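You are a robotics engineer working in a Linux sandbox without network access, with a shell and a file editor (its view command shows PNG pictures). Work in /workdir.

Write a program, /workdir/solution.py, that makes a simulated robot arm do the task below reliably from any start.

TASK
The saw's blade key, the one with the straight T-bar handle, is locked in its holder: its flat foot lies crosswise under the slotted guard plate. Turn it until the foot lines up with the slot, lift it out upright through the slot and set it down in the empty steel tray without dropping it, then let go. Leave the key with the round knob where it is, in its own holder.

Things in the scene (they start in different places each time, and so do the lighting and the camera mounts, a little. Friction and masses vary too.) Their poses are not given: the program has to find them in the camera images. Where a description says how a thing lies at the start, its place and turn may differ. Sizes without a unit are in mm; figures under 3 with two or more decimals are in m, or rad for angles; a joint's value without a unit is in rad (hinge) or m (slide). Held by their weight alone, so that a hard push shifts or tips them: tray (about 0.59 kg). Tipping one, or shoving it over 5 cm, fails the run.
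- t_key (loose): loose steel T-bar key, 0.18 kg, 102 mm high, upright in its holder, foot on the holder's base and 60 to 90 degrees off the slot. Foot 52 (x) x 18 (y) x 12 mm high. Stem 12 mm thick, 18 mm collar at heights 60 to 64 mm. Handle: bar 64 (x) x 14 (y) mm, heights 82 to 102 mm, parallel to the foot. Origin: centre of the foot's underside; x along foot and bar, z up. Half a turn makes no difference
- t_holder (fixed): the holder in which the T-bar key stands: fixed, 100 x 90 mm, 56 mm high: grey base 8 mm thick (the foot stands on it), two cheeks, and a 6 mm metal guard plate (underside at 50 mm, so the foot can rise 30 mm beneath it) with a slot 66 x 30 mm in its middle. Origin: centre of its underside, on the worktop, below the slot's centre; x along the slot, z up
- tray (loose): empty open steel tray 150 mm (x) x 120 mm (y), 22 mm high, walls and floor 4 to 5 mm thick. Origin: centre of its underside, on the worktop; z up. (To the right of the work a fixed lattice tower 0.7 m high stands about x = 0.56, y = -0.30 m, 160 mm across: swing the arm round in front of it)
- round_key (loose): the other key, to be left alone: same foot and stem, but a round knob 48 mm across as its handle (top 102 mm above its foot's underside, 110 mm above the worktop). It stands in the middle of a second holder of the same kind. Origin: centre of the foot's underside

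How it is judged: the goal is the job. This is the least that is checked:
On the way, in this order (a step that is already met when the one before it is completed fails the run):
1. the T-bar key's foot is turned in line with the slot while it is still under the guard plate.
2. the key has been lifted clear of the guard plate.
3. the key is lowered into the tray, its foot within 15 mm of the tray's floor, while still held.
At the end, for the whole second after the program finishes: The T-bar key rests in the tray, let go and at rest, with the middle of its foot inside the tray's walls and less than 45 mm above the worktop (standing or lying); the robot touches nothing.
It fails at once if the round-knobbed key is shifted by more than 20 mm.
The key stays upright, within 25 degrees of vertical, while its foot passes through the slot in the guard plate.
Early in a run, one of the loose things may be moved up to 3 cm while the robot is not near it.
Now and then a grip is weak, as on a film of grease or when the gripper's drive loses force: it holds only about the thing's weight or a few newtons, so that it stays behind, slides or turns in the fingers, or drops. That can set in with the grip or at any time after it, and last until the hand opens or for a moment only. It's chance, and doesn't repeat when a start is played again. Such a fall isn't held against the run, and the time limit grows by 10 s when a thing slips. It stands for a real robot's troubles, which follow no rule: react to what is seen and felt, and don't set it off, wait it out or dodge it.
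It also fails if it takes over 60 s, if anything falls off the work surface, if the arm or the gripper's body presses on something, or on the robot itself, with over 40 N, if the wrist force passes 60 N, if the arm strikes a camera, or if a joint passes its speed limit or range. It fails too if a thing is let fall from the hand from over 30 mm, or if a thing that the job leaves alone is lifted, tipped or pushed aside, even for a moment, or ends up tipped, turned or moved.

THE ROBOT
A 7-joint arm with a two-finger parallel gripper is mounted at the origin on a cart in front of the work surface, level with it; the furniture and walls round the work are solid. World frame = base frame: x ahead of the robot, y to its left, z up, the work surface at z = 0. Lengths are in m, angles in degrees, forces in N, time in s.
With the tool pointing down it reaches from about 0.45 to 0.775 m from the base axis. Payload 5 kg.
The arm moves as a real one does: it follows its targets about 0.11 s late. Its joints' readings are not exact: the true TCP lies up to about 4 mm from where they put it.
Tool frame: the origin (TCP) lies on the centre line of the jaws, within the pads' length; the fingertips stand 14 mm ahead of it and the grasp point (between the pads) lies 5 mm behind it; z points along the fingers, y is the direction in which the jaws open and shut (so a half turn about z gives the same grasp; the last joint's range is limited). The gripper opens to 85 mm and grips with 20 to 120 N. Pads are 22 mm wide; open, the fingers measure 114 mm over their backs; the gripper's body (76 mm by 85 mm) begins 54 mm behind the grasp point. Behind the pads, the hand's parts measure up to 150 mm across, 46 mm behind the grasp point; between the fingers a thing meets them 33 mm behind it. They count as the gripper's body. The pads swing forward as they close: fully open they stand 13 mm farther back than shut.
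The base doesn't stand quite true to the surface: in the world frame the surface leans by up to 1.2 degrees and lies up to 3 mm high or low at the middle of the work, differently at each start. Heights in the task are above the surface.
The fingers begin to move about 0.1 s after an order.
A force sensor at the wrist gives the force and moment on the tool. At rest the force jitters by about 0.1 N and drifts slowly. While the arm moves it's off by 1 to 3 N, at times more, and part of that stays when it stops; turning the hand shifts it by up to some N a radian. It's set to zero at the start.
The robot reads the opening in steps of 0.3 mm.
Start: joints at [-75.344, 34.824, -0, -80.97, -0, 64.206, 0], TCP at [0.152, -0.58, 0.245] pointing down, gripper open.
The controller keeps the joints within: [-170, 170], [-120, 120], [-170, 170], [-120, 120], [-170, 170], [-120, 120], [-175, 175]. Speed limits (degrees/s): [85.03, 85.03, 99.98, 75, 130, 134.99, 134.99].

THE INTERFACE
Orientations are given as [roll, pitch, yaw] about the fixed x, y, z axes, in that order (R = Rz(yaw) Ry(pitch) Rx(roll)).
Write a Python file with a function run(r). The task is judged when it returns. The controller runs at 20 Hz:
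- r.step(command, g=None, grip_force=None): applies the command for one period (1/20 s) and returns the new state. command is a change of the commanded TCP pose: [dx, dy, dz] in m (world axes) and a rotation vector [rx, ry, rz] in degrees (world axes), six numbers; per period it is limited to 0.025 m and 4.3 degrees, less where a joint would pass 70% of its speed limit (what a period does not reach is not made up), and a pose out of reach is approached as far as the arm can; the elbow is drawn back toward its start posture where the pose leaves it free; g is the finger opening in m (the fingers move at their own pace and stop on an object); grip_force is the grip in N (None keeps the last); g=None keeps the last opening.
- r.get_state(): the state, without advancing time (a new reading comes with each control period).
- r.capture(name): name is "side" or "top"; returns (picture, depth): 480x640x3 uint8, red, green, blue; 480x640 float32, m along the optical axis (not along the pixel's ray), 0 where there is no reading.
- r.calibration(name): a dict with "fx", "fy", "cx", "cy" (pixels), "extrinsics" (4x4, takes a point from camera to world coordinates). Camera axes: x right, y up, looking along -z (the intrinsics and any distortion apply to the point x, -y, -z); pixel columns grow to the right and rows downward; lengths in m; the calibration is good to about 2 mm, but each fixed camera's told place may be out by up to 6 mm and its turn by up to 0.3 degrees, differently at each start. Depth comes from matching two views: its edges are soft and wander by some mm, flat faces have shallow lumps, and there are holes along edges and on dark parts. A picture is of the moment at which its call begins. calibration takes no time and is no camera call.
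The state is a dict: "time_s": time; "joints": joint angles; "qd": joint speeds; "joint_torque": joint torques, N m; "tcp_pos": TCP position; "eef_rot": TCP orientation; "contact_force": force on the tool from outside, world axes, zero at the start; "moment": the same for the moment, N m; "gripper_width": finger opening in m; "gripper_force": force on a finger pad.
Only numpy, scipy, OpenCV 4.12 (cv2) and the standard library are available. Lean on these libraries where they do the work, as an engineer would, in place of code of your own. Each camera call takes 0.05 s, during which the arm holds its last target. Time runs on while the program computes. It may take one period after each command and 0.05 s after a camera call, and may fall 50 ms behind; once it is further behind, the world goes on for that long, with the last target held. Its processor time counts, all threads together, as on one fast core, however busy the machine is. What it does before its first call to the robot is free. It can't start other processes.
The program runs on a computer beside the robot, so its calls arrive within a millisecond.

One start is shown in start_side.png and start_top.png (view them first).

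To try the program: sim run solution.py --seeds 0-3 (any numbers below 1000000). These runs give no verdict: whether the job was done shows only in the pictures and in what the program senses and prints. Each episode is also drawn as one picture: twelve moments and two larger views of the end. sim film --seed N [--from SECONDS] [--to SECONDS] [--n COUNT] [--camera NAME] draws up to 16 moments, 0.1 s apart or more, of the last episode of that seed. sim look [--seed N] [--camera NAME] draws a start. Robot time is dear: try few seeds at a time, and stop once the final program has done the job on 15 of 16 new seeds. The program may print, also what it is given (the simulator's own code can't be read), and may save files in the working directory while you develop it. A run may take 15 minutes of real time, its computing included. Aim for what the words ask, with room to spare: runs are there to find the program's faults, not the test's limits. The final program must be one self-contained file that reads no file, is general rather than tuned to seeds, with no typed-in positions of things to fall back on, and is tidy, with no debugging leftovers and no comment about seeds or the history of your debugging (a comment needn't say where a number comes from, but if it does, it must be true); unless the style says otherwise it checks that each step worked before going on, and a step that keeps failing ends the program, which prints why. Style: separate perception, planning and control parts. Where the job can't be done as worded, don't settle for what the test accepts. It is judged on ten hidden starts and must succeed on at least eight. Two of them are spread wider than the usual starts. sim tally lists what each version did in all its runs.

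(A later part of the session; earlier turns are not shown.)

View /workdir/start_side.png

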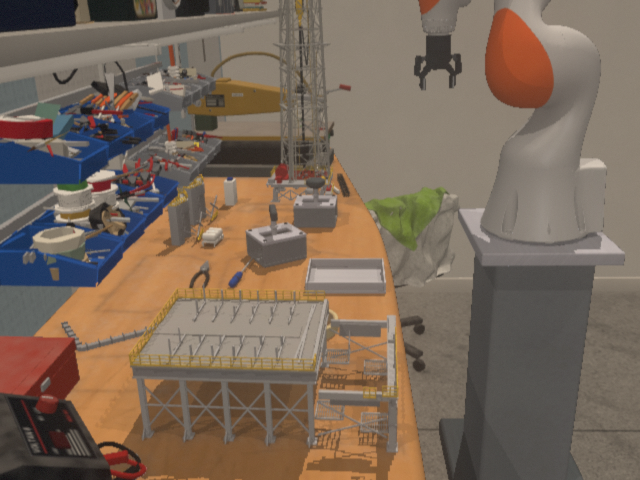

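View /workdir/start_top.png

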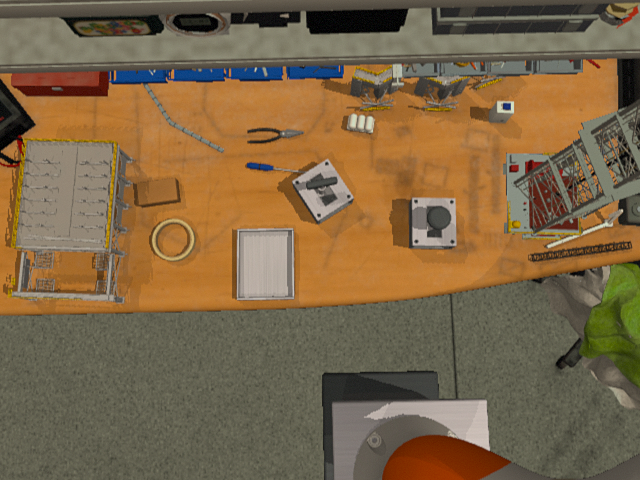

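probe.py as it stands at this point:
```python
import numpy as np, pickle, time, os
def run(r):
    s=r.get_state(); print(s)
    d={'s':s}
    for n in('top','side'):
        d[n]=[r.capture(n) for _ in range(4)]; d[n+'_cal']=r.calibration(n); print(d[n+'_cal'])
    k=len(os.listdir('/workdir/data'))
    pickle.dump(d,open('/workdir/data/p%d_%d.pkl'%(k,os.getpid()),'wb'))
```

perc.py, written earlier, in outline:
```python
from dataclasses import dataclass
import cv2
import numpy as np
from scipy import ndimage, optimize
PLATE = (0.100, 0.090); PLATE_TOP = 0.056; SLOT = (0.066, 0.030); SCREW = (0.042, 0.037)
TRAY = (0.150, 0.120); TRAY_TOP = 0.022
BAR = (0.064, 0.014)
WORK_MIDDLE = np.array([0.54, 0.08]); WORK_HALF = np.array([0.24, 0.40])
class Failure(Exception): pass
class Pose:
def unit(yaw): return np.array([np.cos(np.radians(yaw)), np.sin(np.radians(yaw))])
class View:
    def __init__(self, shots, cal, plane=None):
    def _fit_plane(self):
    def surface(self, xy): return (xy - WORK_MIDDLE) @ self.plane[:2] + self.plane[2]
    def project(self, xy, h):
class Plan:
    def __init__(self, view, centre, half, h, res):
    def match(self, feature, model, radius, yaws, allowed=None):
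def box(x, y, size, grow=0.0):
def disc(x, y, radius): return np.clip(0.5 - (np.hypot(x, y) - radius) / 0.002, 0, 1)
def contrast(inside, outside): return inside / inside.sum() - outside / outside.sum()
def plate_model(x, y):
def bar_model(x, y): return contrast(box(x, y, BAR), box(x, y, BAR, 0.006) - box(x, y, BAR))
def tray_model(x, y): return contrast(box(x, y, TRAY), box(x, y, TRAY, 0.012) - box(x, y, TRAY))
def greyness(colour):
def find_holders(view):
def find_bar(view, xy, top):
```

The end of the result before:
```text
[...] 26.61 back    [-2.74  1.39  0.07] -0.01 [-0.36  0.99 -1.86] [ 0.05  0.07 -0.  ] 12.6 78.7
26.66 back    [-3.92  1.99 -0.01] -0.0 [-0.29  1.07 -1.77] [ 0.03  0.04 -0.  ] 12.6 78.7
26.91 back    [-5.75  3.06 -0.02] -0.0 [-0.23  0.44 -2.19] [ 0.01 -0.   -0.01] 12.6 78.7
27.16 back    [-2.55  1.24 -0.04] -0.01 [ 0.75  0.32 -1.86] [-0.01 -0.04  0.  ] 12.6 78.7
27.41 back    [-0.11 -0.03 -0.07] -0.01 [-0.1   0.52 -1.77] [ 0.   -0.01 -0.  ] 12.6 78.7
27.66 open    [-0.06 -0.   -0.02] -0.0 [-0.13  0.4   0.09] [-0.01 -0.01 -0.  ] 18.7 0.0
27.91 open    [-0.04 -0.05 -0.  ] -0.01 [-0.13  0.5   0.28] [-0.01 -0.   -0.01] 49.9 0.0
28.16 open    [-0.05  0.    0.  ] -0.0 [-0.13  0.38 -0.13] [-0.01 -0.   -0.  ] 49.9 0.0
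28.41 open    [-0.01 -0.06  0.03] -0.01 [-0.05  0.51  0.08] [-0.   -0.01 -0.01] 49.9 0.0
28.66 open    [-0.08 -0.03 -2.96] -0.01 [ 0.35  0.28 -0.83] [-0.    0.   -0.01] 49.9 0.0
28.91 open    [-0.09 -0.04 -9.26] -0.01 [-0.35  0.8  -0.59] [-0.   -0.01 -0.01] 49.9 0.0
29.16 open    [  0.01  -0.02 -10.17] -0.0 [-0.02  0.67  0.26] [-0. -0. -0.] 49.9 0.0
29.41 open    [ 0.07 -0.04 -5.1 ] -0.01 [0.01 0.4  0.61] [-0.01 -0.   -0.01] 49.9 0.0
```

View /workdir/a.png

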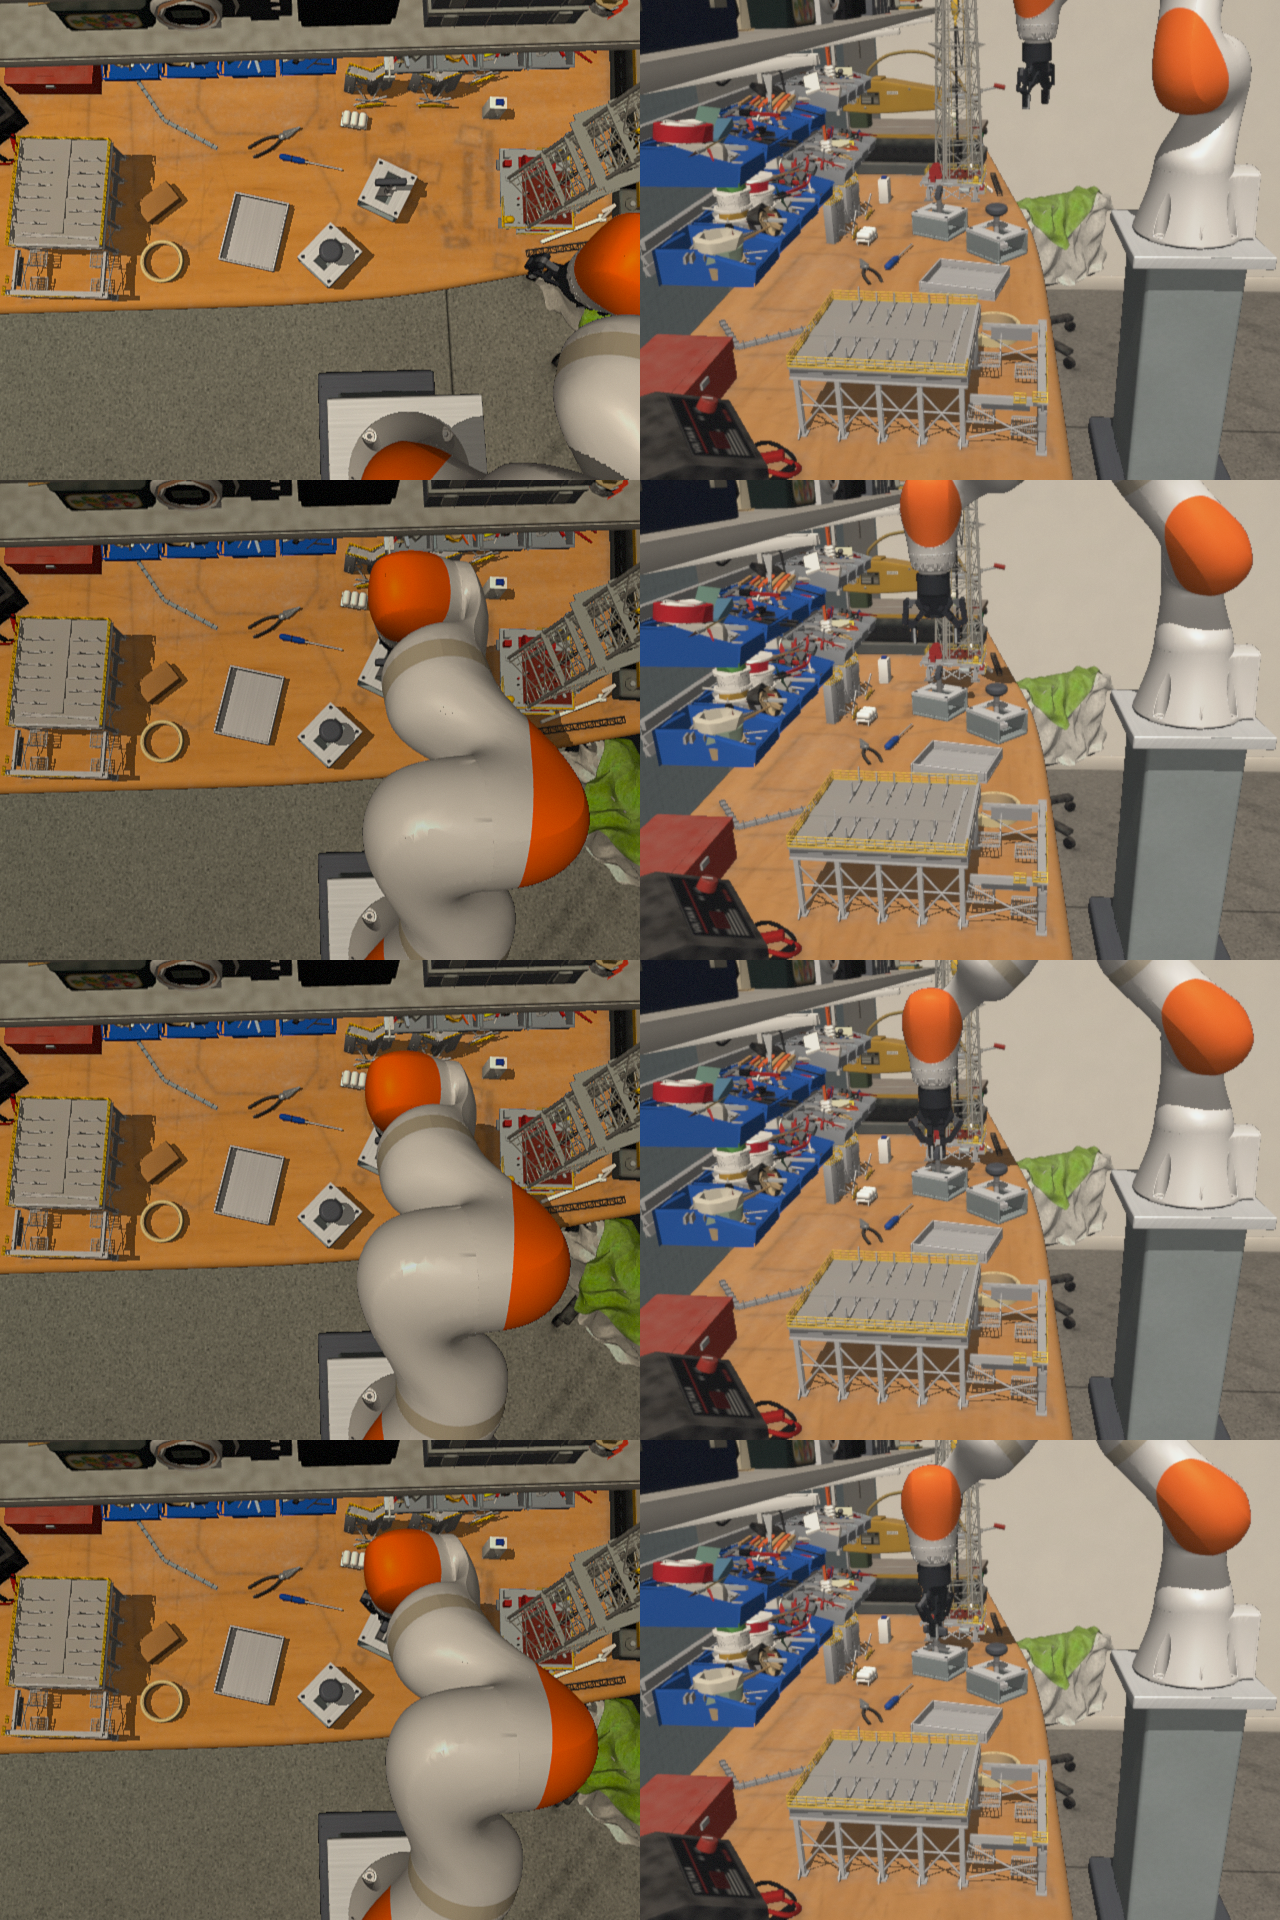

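```bash
cd /workdir; mkdir -p survey; cat > probe.py <<'E'
import pickle, os
def run(r):
    d={'top':[r.capture('top') for _ in range(2)],'top_cal':r.calibration('top')}
    n='/workdir/survey/%d.pkl'%os.getpid(); pickle.dump(d,open(n,'wb')); print(n)
E
sim run probe.py --seeds 4-27 > survey/out.txt; cat > t2.py <<'E'
from perc import *
import pickle,re,io,contextlib
t=open('survey/out.txt').read();o=[]
for s,f in re.findall(r'seed (\d+): ran.*?(/workdir/survey/\d+.pkl)',t,re.S):
    d=pickle.load(open(f,'rb'));v=View(d['top'],d['top_cal'])
    with contextlib.redirect_stdout(io.StringIO()): h,r=find_holders(v)
    b=find_bar(v,h.xy,.11);tr=find_tray(v)
    print(s,h.xy.round(3),round(np.hypot(*h.xy),3),h.yaw,round(h.score,2),'| off',(b.yaw-h.yaw+90)%180-90,((b.xy-h.xy)*1e3).round(),round(b.score,2),'| round',r.xy.round(3),round(r.score,2),'| tray',tr.xy.round(3),tr.yaw,round(tr.score,2),'d',np.linalg.norm(h.xy-r.xy).round(3),np.linalg.norm(tr.xy-r.xy).round(3))
    o.append(v.colour.astype('u1')[130:320,160:510,::-1])
cv2.imwrite('a.png',np.vstack([np.hstack(o[i:i+4]) for i in range(0,24,4)]))
a=d['top'][0][1];b=d['top'][1][1];m=np.s_[150:300,200:480];k=(a>0)&(b>0);df=np.where(k,a-b,0);print(df[m].std(),cv2.GaussianBlur(df,(0,0),2)[m].std(),cv2.GaussianBlur(df,(0,0),5)[m].std())
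E
python3 t2.py
```

View /workdir/a.png

```text
4 [ 0.569 -0.016] 0.569 -29.0 0.52 | off 41.0 [11. -4.] 1.12 | round [0.521 0.139] 0.53 | tray [0.54  0.281] -3.0 0.89 d 0.162 0.143
5 [0.505 0.284] 0.579 -15.0 0.53 | off -36.0 [ 0. -4.] 1.19 | round [ 0.561 -0.054] 0.54 | tray [0.441 0.08 ] -12.0 0.9 d 0.343 0.18
6 [0.51  0.362] 0.625 -8.5 0.49 | off -75.5 [-21.   5.] 1.04 | round [ 0.518 -0.095] 0.5 | tray [0.441 0.212] 15.0 0.9 d 0.457 0.317
7 [0.57  0.372] 0.681 -18.5 0.53 | off -68.5 [-3. -2.] 1.05 | round [0.515 0.175] 0.54 | tray [ 0.567 -0.103] -9.0 0.86 d 0.205 0.283
8 [0.459 0.001] 0.459 20.0 0.55 | off 76.0 [-5.  2.] 1.24 | round [0.461 0.37 ] 0.53 | tray [0.534 0.203] -9.0 0.93 d 0.369 0.182
9 [0.526 0.288] 0.6 19.0 0.51 | off -58.0 [-8. -4.] 1.17 | round [0.557 0.147] 0.53 | tray [ 0.597 -0.094] -18.0 0.85 d 0.144 0.244
10 [0.506 0.35 ] 0.615 -24.5 0.49 | off 69.5 [1. 0.] 1.05 | round [0.542 0.188] 0.49 | tray [0.468 0.035] -6.0 0.91 d 0.166 0.17
11 [ 0.555 -0.014] 0.555 -32.5 0.46 | off -30.5 [-2.  0.] 1.19 | round [0.509 0.406] 0.47 | tray [0.45  0.236] 0.0 0.9 d 0.423 0.18
12 [0.477 0.312] 0.57 -22.5 0.52 | off -22.5 [-4. -2.] 1.2 | round [0.503 0.155] 0.51 | tray [ 0.501 -0.043] 3.0 0.87 d 0.159 0.198
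13 [0.587 0.316] 0.667 -16.5 0.5 | off 88.5 [-1.  2.] 1.04 | round [0.456 0.206] 0.52 | tray [ 0.558 -0.061] 12.0 0.87 d 0.171 0.286
14 [0.481 0.232] 0.534 25.0 0.5 | off -82.0 [-2.  0.] 1.18 | round [0.499 0.383] 0.48 | tray [ 0.585 -0.016] -18.0 0.87 d 0.152 0.408
15 [ 0.547 -0.096] 0.555 -31.0 0.49 | off 85.0 [-1. -3.] 1.08 | round [0.487 0.368] 0.5 | tray [0.453 0.179] 15.0 0.9 d 0.468 0.192
16 [0.518 0.367] 0.635 -10.5 0.51 | off -79.5 [2. 2.] 1.06 | round [0.501 0.162] 0.52 | tray [0.552 0.002] 9.0 0.87 d 0.206 0.168
17 [ 0.458 -0.109] 0.471 -9.0 0.51 | off -84.0 [4. 2.] 1.1 | round [0.56 0.33] 0.51 | tray [0.513 0.134] 3.0 0.89 d 0.451 0.202
18 [ 0.465 -0.027] 0.466 -29.0 0.49 | off -76.0 [1. 2.] 1.16 | round [0.52  0.364] 0.5 | tray [0.57  0.143] 9.0 0.92 d 0.395 0.227
19 [0.595 0.151] 0.614 -30.0 0.52 | off 84.0 [-1.  0.] 1.11 | round [0.486 0.41 ] 0.51 | tray [ 0.51  -0.115] -3.0 0.9 d 0.281 0.526
20 [0.429 0.034] 0.43 1.5 0.42 | off -70.5 [-4. -1.] 1.0 | round [0.544 0.335] 0.43 | tray [0.519 0.17 ] -9.0 0.92 d 0.322 0.167
21 [0.586 0.371] 0.694 -28.5 0.46 | off -46.5 [-6.  4.] 0.95 | round [ 0.541 -0.042] 0.49 | tray [0.591 0.125] 6.0 0.9 d 0.415 0.174
22 [0.538 0.377] 0.657 10.5 0.53 | off 85.5 [-1. -2.] 1.06 | round [ 0.457 -0.066] 0.53 | tray [0.513 0.215] -18.0 0.91 d 0.45 0.287
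23 [0.555 0.011] 0.555 -27.0 0.5 | off -87.0 [-4.  0.] 1.07 | round [0.536 0.152] 0.5 | tray [0.528 0.299] -6.0 0.92 d 0.142 0.147
24 [0.516 0.051] 0.519 0.5 0.51 | off 62.5 [-5.  1.] 1.15 | round [0.543 0.202] 0.5 | tray [0.432 0.377] -3.0 0.89 d 0.153 0.207
25 [0.484 0.247] 0.543 -9.0 0.43 | off -87.0 [ 1. -2.] 1.08 | round [0.414 0.117] 0.46 | tray [ 0.504 -0.031] 18.0 0.87 d 0.148 0.173
26 [0.472 0.195] 0.511 14.5 0.49 | off -68.5 [-3. -1.] 1.13 | round [0.488 0.373] 0.48 | tray [ 0.489 -0.1  ] -6.0 0.89 d 0.179 0.473
27 [0.624 0.038] 0.625 -12.0 0.51 | off -78.0 [ 1. -2.] 1.11 | round [0.523 0.175] 0.52 | tray [0.468 0.362] -12.0 0.89 d 0.17 0.195
0.005190593 0.002467564 0.0017682967
```

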